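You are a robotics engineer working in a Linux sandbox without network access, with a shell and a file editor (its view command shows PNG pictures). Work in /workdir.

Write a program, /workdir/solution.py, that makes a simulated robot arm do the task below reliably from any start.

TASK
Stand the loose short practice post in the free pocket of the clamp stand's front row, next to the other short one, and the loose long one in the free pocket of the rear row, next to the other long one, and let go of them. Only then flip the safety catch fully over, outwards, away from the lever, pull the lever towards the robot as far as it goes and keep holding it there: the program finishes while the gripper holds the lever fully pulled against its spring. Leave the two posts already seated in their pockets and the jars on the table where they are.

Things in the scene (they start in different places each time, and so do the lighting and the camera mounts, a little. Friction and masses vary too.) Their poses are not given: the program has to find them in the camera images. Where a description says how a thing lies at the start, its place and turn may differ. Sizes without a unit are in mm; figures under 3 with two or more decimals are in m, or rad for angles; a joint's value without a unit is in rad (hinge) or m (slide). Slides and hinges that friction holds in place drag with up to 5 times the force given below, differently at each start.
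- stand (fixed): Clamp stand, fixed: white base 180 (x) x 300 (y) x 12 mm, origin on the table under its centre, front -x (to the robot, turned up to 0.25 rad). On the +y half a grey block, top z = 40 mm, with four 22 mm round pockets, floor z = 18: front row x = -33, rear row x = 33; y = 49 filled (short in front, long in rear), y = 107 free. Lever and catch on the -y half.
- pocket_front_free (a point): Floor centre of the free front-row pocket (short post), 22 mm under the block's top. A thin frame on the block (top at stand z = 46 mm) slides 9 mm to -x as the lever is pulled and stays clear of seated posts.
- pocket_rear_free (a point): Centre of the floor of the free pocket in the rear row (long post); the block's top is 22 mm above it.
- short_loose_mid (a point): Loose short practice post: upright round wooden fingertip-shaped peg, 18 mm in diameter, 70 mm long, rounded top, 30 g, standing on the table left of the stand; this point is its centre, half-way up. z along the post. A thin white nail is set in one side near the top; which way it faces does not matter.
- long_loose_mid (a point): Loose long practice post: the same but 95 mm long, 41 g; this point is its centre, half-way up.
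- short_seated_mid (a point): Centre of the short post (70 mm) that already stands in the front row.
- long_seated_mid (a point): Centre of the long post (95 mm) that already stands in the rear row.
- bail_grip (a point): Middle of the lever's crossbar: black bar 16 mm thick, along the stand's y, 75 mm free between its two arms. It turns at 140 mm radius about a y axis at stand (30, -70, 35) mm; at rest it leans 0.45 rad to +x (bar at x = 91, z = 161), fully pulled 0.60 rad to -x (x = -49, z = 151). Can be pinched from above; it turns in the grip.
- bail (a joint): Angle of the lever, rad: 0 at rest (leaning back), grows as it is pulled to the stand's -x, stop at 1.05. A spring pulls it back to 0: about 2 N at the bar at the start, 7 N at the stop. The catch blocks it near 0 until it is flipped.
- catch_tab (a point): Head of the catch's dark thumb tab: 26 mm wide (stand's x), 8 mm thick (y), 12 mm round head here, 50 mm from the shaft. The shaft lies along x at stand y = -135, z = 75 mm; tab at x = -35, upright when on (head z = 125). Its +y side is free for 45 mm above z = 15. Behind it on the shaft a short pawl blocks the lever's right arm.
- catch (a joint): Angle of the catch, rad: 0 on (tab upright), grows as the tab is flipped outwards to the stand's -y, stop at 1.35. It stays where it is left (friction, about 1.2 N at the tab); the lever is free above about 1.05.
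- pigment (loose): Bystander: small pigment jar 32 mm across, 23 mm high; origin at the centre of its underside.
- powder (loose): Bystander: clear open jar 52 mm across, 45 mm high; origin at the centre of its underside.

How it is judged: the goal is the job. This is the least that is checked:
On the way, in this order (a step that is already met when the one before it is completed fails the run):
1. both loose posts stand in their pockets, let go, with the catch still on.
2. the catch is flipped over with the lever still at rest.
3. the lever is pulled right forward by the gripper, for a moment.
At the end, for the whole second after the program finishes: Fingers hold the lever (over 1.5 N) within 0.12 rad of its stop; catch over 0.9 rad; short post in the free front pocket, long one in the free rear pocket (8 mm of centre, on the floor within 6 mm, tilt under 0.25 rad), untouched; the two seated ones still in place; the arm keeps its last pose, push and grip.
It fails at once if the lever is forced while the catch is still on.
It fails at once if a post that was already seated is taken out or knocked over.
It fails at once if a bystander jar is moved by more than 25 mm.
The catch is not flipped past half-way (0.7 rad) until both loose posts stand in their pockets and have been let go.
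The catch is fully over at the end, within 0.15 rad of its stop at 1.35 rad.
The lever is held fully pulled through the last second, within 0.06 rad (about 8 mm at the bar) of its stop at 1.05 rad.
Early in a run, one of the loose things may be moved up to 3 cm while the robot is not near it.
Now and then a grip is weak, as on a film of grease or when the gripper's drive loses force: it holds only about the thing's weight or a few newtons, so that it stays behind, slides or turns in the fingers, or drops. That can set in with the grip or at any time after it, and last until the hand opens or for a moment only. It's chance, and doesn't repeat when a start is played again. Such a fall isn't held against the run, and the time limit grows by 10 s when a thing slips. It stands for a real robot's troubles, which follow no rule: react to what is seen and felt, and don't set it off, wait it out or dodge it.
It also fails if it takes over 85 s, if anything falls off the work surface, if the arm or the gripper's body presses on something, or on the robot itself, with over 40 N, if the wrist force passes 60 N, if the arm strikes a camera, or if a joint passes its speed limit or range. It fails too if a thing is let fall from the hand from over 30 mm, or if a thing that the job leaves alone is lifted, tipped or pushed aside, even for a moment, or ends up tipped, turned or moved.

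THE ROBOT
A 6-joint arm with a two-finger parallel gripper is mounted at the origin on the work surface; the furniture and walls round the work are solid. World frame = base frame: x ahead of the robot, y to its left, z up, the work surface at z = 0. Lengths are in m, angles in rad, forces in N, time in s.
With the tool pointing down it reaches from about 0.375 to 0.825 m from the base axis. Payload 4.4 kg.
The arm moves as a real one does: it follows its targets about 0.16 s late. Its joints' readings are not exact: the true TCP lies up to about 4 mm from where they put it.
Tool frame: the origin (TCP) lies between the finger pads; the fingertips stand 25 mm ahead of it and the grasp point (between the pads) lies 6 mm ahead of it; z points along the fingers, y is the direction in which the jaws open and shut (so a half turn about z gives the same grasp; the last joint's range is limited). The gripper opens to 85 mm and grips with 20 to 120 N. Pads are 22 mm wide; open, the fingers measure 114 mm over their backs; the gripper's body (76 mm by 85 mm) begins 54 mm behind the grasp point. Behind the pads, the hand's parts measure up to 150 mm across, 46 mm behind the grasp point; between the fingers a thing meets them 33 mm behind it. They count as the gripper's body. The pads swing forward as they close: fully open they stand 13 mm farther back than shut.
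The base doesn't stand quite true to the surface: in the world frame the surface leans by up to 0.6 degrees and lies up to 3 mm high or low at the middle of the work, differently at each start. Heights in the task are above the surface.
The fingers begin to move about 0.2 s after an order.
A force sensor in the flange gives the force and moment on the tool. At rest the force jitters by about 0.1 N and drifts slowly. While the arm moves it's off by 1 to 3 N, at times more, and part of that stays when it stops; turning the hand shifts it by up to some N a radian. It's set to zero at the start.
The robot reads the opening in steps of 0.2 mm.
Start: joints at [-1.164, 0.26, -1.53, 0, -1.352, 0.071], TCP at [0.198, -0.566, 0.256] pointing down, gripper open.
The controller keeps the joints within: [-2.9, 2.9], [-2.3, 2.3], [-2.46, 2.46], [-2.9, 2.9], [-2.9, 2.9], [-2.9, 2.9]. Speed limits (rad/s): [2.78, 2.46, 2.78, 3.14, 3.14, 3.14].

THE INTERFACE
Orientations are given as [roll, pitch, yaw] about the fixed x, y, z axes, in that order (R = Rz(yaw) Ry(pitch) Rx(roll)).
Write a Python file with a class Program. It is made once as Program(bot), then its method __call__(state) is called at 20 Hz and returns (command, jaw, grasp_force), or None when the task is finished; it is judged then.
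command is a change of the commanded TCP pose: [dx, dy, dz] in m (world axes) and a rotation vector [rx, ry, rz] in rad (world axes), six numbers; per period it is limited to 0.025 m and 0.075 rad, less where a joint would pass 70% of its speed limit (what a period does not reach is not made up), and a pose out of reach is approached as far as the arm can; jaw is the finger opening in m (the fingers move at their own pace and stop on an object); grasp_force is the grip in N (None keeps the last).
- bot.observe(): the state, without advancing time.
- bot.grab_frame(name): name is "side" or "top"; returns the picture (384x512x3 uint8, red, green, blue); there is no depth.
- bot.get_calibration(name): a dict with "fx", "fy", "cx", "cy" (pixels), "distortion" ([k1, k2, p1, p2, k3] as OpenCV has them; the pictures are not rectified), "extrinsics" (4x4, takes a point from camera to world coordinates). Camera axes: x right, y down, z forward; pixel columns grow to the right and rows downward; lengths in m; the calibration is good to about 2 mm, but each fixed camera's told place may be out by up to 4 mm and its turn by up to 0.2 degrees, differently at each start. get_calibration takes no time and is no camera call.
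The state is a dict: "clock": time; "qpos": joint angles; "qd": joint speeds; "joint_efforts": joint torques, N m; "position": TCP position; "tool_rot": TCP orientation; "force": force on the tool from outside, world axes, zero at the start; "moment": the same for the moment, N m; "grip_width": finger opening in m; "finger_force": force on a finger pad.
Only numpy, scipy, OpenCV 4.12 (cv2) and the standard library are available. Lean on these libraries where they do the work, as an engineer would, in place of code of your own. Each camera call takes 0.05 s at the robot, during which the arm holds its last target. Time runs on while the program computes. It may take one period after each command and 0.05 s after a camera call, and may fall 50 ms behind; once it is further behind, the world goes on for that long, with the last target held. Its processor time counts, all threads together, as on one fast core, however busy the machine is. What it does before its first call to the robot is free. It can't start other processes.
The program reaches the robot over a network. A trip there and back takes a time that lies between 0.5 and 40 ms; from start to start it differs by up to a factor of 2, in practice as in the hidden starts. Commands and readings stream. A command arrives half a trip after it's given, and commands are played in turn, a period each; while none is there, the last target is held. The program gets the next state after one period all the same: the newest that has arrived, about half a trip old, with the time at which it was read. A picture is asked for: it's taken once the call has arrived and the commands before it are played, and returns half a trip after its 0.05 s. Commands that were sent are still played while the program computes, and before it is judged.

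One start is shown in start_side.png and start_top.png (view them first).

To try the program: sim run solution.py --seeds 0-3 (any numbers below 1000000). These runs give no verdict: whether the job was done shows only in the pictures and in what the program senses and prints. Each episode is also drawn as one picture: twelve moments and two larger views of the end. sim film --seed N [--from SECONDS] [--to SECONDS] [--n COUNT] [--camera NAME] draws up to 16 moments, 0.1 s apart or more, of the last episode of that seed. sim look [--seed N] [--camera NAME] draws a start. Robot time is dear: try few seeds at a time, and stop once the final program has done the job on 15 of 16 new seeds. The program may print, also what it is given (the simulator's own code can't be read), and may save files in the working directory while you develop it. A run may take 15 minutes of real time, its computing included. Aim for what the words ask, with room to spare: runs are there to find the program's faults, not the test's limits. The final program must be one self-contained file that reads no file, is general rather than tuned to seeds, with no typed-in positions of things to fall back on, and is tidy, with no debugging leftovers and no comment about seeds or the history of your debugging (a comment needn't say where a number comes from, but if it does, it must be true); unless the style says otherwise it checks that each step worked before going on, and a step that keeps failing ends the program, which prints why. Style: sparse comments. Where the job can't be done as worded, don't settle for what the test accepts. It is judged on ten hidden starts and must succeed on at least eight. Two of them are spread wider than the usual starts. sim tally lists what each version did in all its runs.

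View /workdir/start_side.png

View /workdir/start_top.png

```bash
cd /workdir; ls -la; sim --help; sim run --help; sim look --help; sim film --help; nproc; python3 -c "import cv2,scipy,numpy;print(cv2.__version__,scipy.__version__,numpy.__version__)"
```

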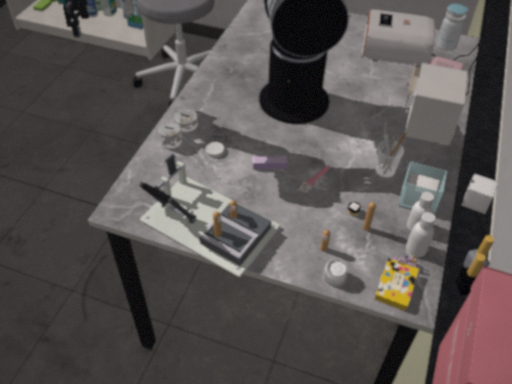

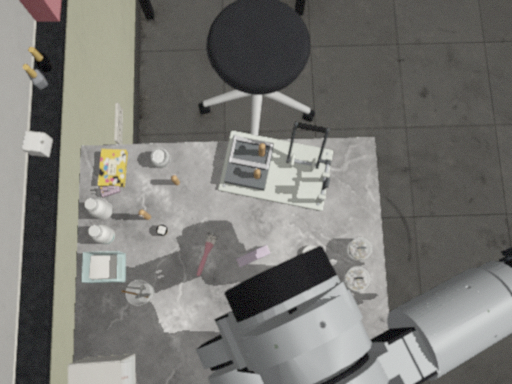

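```text
total 592
drwxr-xr-x  3 agent agent   4096 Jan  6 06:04 .
drwxr-xr-x 23 root  root    4096 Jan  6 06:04 ..
drwxr-xr-x  2 agent agent   4096 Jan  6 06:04 pics
-rw-r--r--  1 agent agent 280956 Jan  1  1970 start_side.png
-rw-r--r--  1 agent agent 310774 Jan  1  1970 start_top.png
usage: sim [-h] {run,look,film,tally} ...

positional arguments:
  {run,look,film,tally}

options:
  -h, --help            show this help message and exit
usage: sim run [-h] [--seeds SEEDS] [--film] program

positional arguments:
  program

options:
  -h, --help     show this help message and exit
  --seeds SEEDS
  --film
usage: sim look [-h] [--seed SEED] [--camera CAMERA]

options:
  -h, --help       show this help message and exit
  --seed SEED
  --camera CAMERA
usage: sim film [-h] [--seed SEED] [--from START] [--to STOP] [--n N]
                [--camera CAMERA]

options:
  -h, --help       show this help message and exit
  --seed SEED
  --from START
  --to STOP
  --n N
  --camera CAMERA
4
4.12.0 1.16.1 2.3.5
```

```bash
cd /workdir; ls -la . pics; sim tally; mkdir -p d; cat > probe.py <<'E'
import numpy as np, pickle, os, time
class Program:
    def __init__(s,bot):
        s.bot=bot
    def __call__(s,st):
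        b=s.bot
        d={'st':st,'cal':{n:b.get_calibration(n) for n in('side','top')}}
        d['im']={n:[b.grab_frame(n) for _ in range(4)] for n in('side','top')}
        print(st,d['cal'], b.observe()['clock'])
        pickle.dump(d,open('/workdir/d/p_%d.pkl'%(time.time()*1000),'wb'))
        return None
E
time sim run probe.py --seeds 0-1; ls -la d pics; time sim look --seed 2; ls pics
```

```text
.:
total 592
drwxr-xr-x  3 agent agent   4096 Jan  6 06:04 .
drwxr-xr-x 23 root  root    4096 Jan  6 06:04 ..
drwxr-xr-x  2 agent agent   4096 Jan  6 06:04 pics
-rw-r--r--  1 agent agent 280956 Jan  1  1970 start_side.png
-rw-r--r--  1 agent agent 310774 Jan  1  1970 start_top.png

pics:
total 8
drwxr-xr-x 2 agent agent 4096 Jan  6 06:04 .
drwxr-xr-x 3 agent agent 4096 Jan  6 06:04 ..
no runs yet
seed 0: ran (1.78 s)
  peaks (forces smoothed over 0.04 s; joint_speed as a share of its limit): {'wrist_N': 0.03, 'joint_speed': 0.0}
  printed:
    {'clock': 0.0, 'qpos': array([-1.16381363e+00,  2.60499135e-01, -1.53041813e+00,  8.41779134e-05,
           -1.35169997e+00,  7.12594587e-02]), 'qd': array([ 0.00046793, -0.00037906, -0.00106501, -0.00050394, -0.00130717,
           -0.00025678]), 'joint_efforts': array([-1.79278690e-01, -5.65092993e+01,  3.60011447e+01, -1.35690872e+00,
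           -4.27050980e-03,  1.14622820e-02]), 'position': array([ 0.19760361, -0.56622653,  0.2557404 ]), 'tool_rot': array([-3.14158356e+00,  1.02783264e-03, -1.23499142e+00]), 'force': array([0., 0., 0.]), 'moment': array([-4.94620417e-05, -6.95946728e-04,  4.20985413e-04]), 'finger_force': 0.0, 'grip_width': 0.085461} {'side': {'fx': 553.1048930366028, 'fy': 553.1048930366028, 'cx': 251.99410679401956, 'cy': 187.54665404595733, 'distortion': array([-0.03311169,  0.        ,  0.        ,  0.        ,  0.        ]), 'extrinsics': array([[-0.34945795,  0.68342534, -0.64094379,  1.29425801],
           [ 0.9369421 ,  0.25174368, -0.24241417,  0.33242787],
           [-0.00431844, -0.68524077, -0.7283038 ,  1.08014493],
           [ 0.        ,  0.        ,  0.        ,  1.        ]])}, 'top': {'fx': 509.48412842837286, 'fy': 509.48412842837286, 'cx': 252.30743567725625, 'cy': 191.78098819834227, 'distortion': array([-0.01508351,  0.        ,  0.        ,  0.        ,  0.        ]), 'extrinsics': array([[-0.00292158, -0.97771762,  0.20990406,  0.19648943],
           [-0.99998636,  0.00376538,  0.00362039,  0.03909707],
           [-0.00433009, -0.20989062, -0.97771528,  1.4044562 ],
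           [ 0.        ,  0.        ,  0.        ,  1.        ]])}} 0.4833
seed 1: ran (1.75 s)
  peaks (forces smoothed over 0.04 s; joint_speed as a share of its limit): {'wrist_N': 0.03, 'joint_speed': 0.0}
  printed:
    {'clock': 0.0, 'qpos': array([-1.16380092e+00,  2.60517683e-01, -1.53044402e+00,  6.34729540e-05,
           -1.35169419e+00,  7.13092711e-02]), 'qd': array([-0.00011392,  0.00026884, -0.00095865, -0.00012115,  0.00096474,
            0.00114368]), 'joint_efforts': array([ 4.32696759e-01, -7.29246836e+01,  4.66432158e+01, -1.31996586e+00,
            1.66762590e-02,  2.65949843e-02]), 'position': array([ 0.1976001 , -0.56621654,  0.25571761]), 'tool_rot': array([ 3.14157879e+00,  1.06494534e-03, -1.23502402e+00]), 'force': array([0., 0., 0.]), 'moment': array([0.00806642, 0.0053773 , 0.00303952]), 'finger_force': 0.0, 'grip_width': 0.085461} {'side': {'fx': 553.1048930366028, 'fy': 553.1048930366028, 'cx': 251.99410679401956, 'cy': 187.54665404595733, 'distortion': array([-0.03311169,  0.        ,  0.        ,  0.        ,  0.        ]), 'extrinsics': array([[-0.35539224,  0.6809926 , -0.64026981,  1.3206709 ],
           [ 0.93470465,  0.25536176, -0.2472197 ,  0.34423614],
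           [-0.00485436, -0.68632314, -0.72728054,  1.09149465],
           [ 0.        ,  0.        ,  0.        ,  1.        ]])}, 'top': {'fx': 509.48412842837286, 'fy': 509.48412842837286, 'cx': 252.30743567725625, 'cy': 191.78098819834227, 'distortion': array([-0.01508351,  0.        ,  0.        ,  0.        ,  0.        ]), 'extrinsics': array([[-0.01902176, -0.98389003,  0.17775988,  0.21008654],
           [-0.99980529,  0.01778498, -0.00854853,  0.03623491],
           [ 0.00524936, -0.17788788, -0.98403676,  1.4007658 ],
           [ 0.        ,  0.        ,  0.        ,  1.        ]])}} 0.45
2 run
d:
total 9232
drwxr-xr-x 2 agent agent    4096 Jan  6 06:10 .
drwxr-xr-x 4 agent agent    4096 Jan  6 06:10 ..
-rw-r--r-- 1 agent agent 4720365 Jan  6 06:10 p_1799215832445.pkl
-rw-r--r-- 1 agent agent 4720365 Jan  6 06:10 p_1799215832469.pkl

pics:
total 8
drwxr-xr-x 2 agent agent 4096 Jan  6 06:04 .
drwxr-xr-x 4 agent agent 4096 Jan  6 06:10 ..
picture: /workdir/pics/look_1.png
look_1.png

real	0m8.092s
user	0m0.024s
sys	0m0.008s

real	0m2.753s
user	0m0.028s
sys	0m0.005s
```

```bash
cd /workdir; cat > v.py <<'E'
import pickle,glob,cv2,numpy as np
fs=sorted(glob.glob('d/p_*.pkl'))
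for i,f in enumerate(fs):
    d=pickle.load(open(f,'rb'))
    s=np.mean(d['im']['side'],0);t=np.mean(d['im']['top'],0)
    print(np.std(d['im']['side'],0,ddof=1).mean(),np.std(d['im']['top'],0,ddof=1).mean(), d['cal']['top']['extrinsics'][:3,3])
    a=cv2.resize(s[140:310,110:430],None,fx=5,fy=5,interpolation=cv2.INTER_CUBIC)
    b=cv2.resize(t[90:260,60:380],None,fx=5,fy=5,interpolation=cv2.INTER_CUBIC)
    cv2.imwrite(f'pics/z{i}.png',np.vstack([a,b]).clip(0,255).astype('uint8')[...,::-1])
E
python3 v.py; python3 -c "
import cv2;print(cv2.imread('pics/look_1.png').shape)"
```

View /workdir/pics/z0.png

View /workdir/pics/z1.png

View /workdir/pics/look_1.png

```text
1.2241105172310294 2.1007155033471454 [0.21008654 0.03623491 1.4007658 ]
1.2458220499286021 1.997709877018514 [0.19648943 0.03909707 1.4044562 ]
(384, 512, 3)
```

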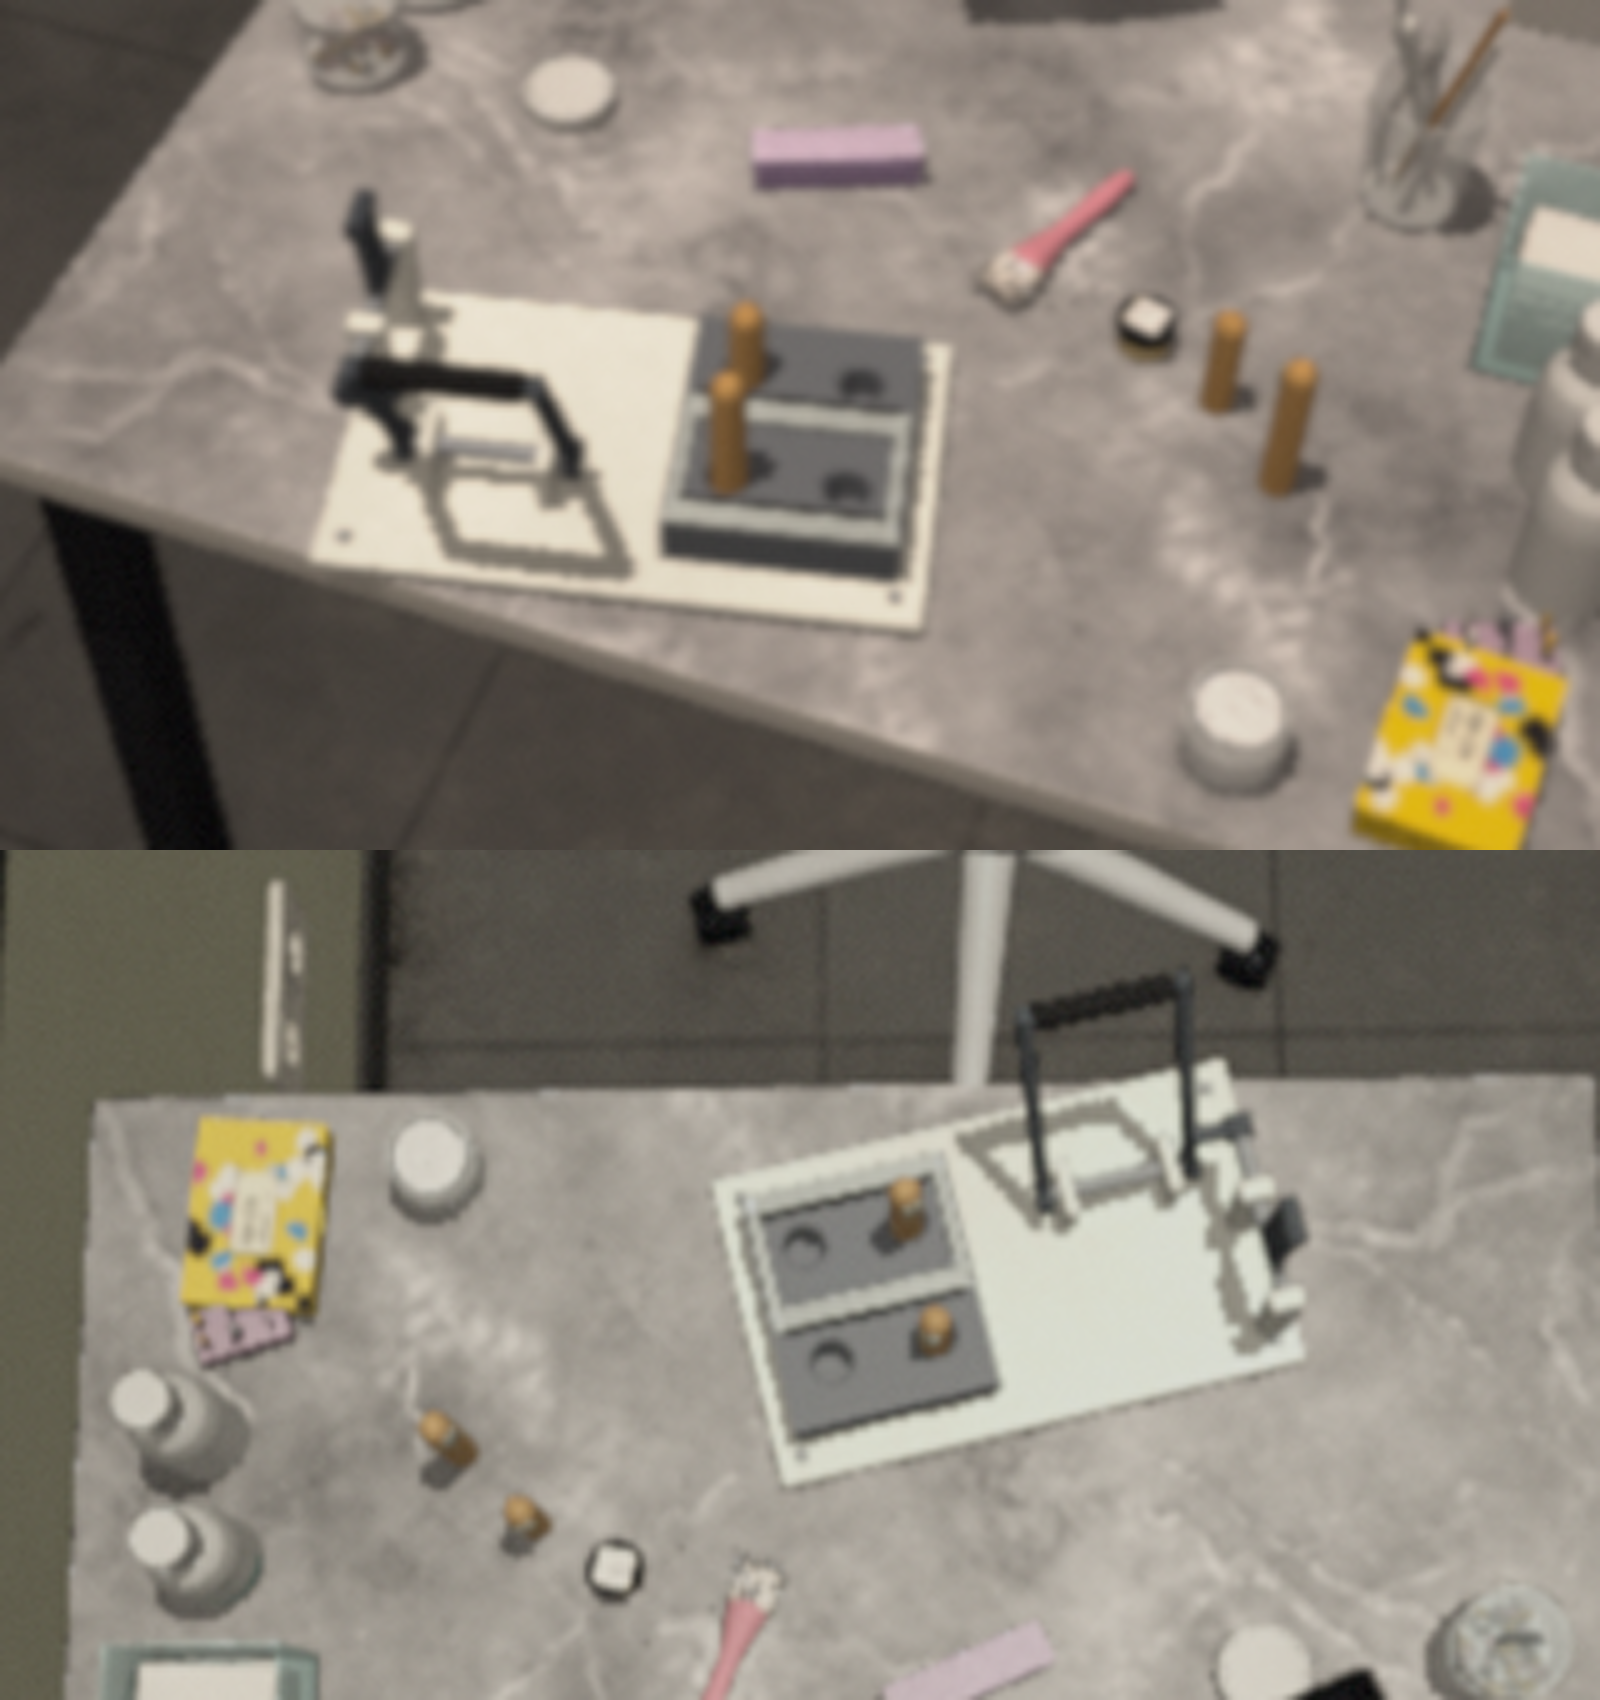

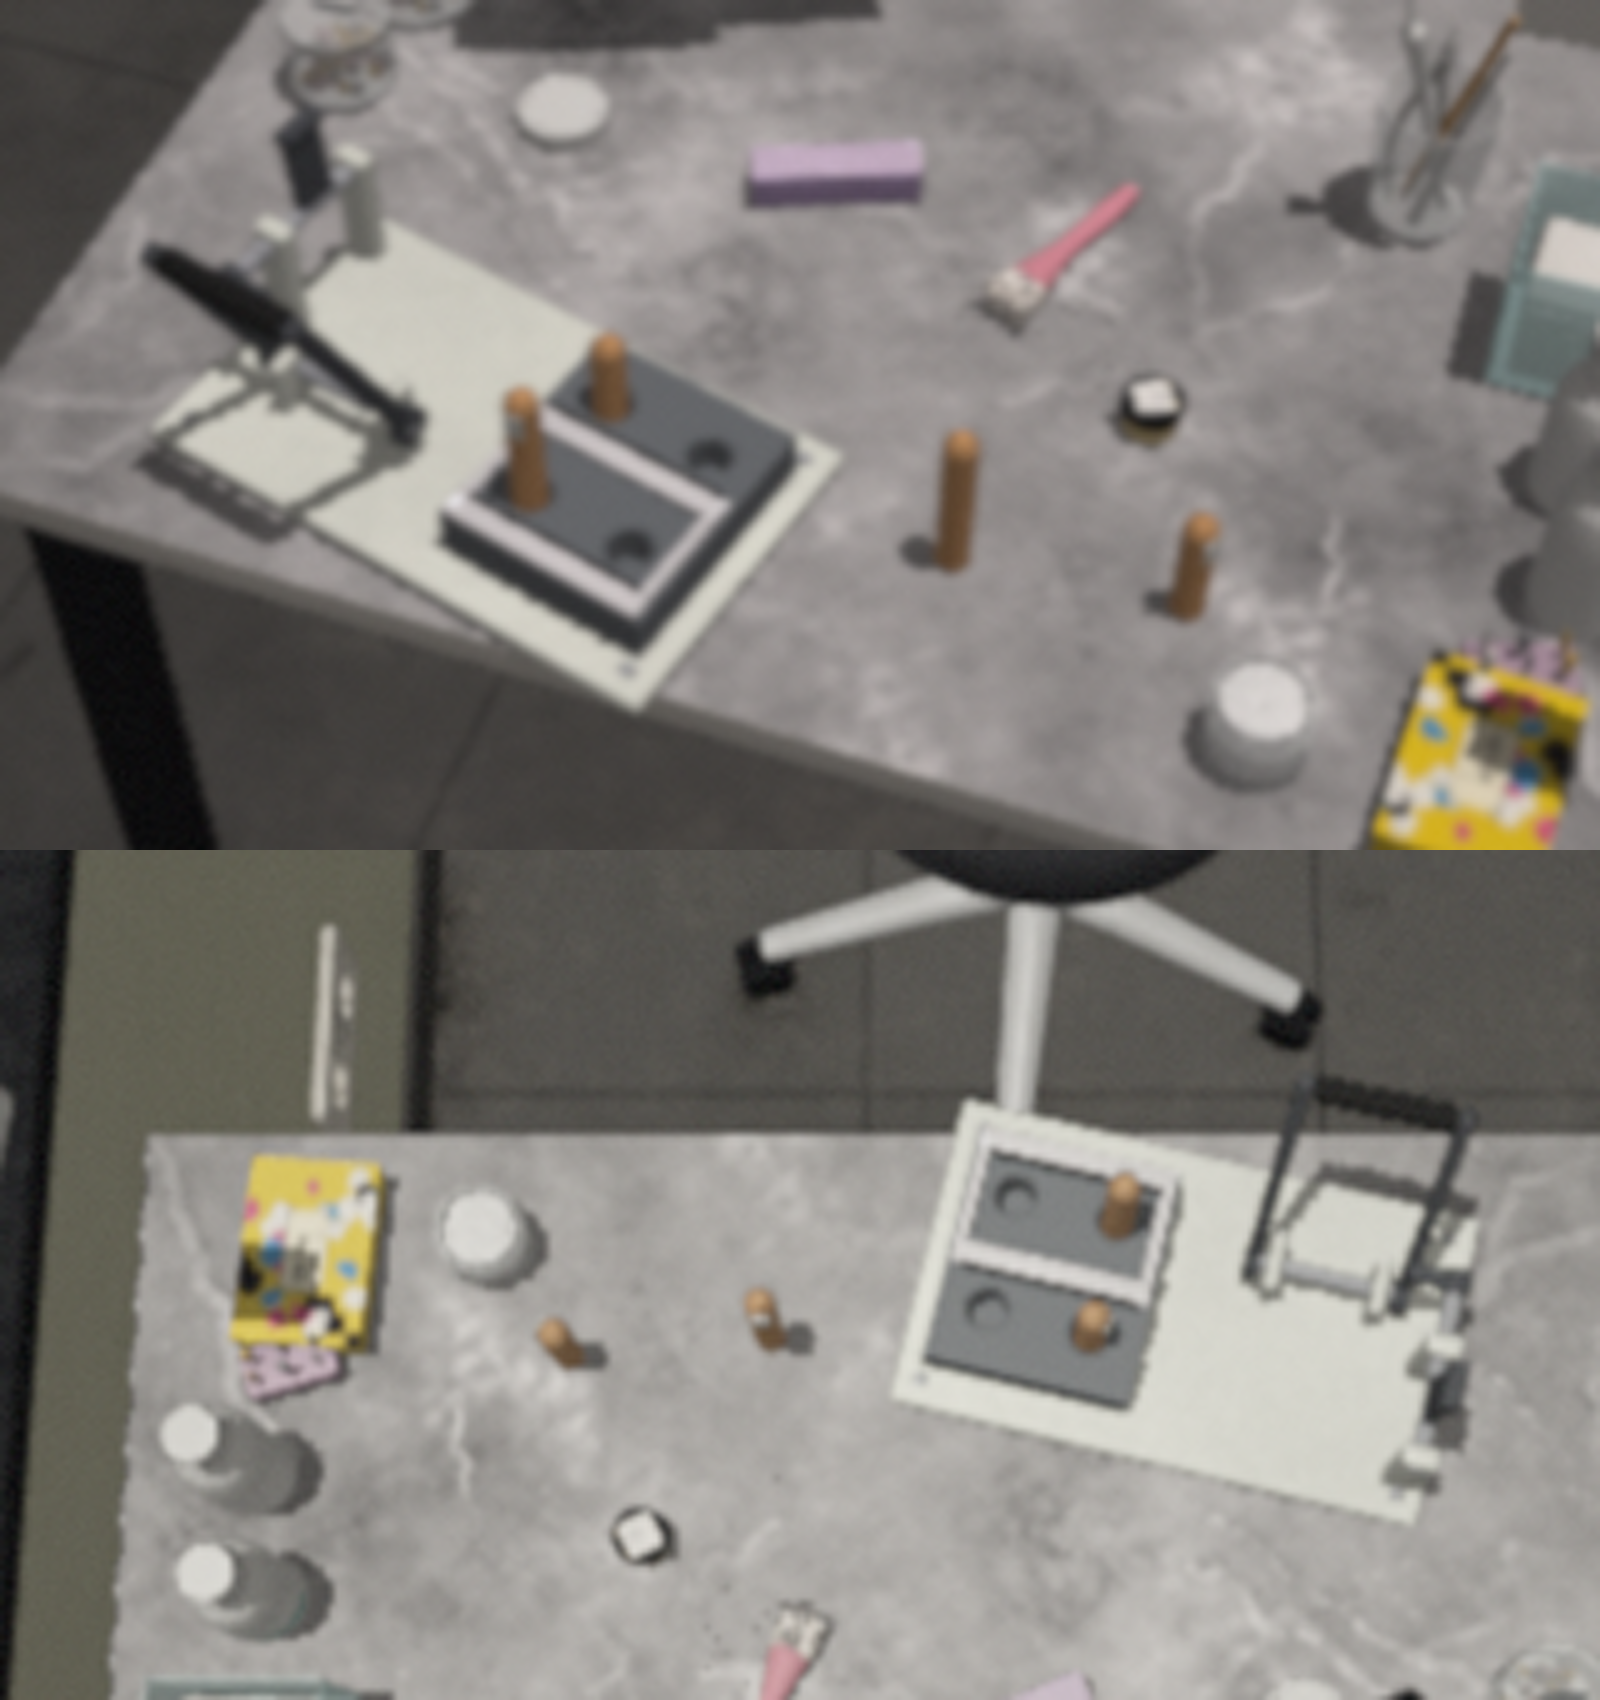

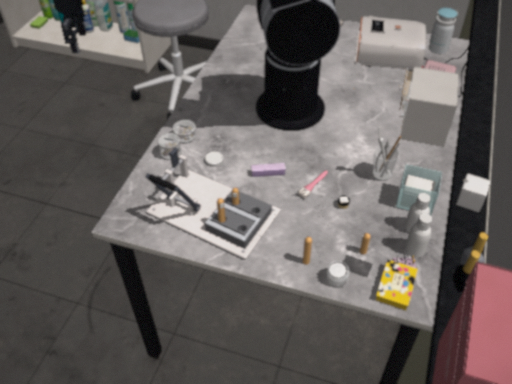

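```bash
cd /workdir; sed -i '/print(st/d' probe.py; mv d/p_1799215832445.pkl d/s1.pkl; mv d/p_1799215832469.pkl d/s0.pkl
for s in 2 3 4 5 6 7 8 9; do sim run probe.py --seeds $s >/dev/null; mv d/p_*.pkl d/s$s.pkl; done
cat > v.py <<'E'
import pickle,glob,cv2,numpy as np
o=[]
for i in range(2,10):
    d=pickle.load(open(f'd/s{i}.pkl','rb'))
    s=np.mean(d['im']['side'],0);t=np.mean(d['im']['top'],0)
    o.append(np.vstack([s[140:310,110:440],t[90:260,60:390]]))
m=np.vstack([np.hstack(o[:3]),np.hstack(o[3:6]),np.hstack(o[6:]+[o[0]*0])])
cv2.imwrite('pics/m.png',cv2.resize(m,None,fx=2,fy=2,interpolation=cv2.INTER_CUBIC).clip(0,255).astype('uint8')[...,::-1])
E
python3 v.py
```

View /workdir/pics/m.png

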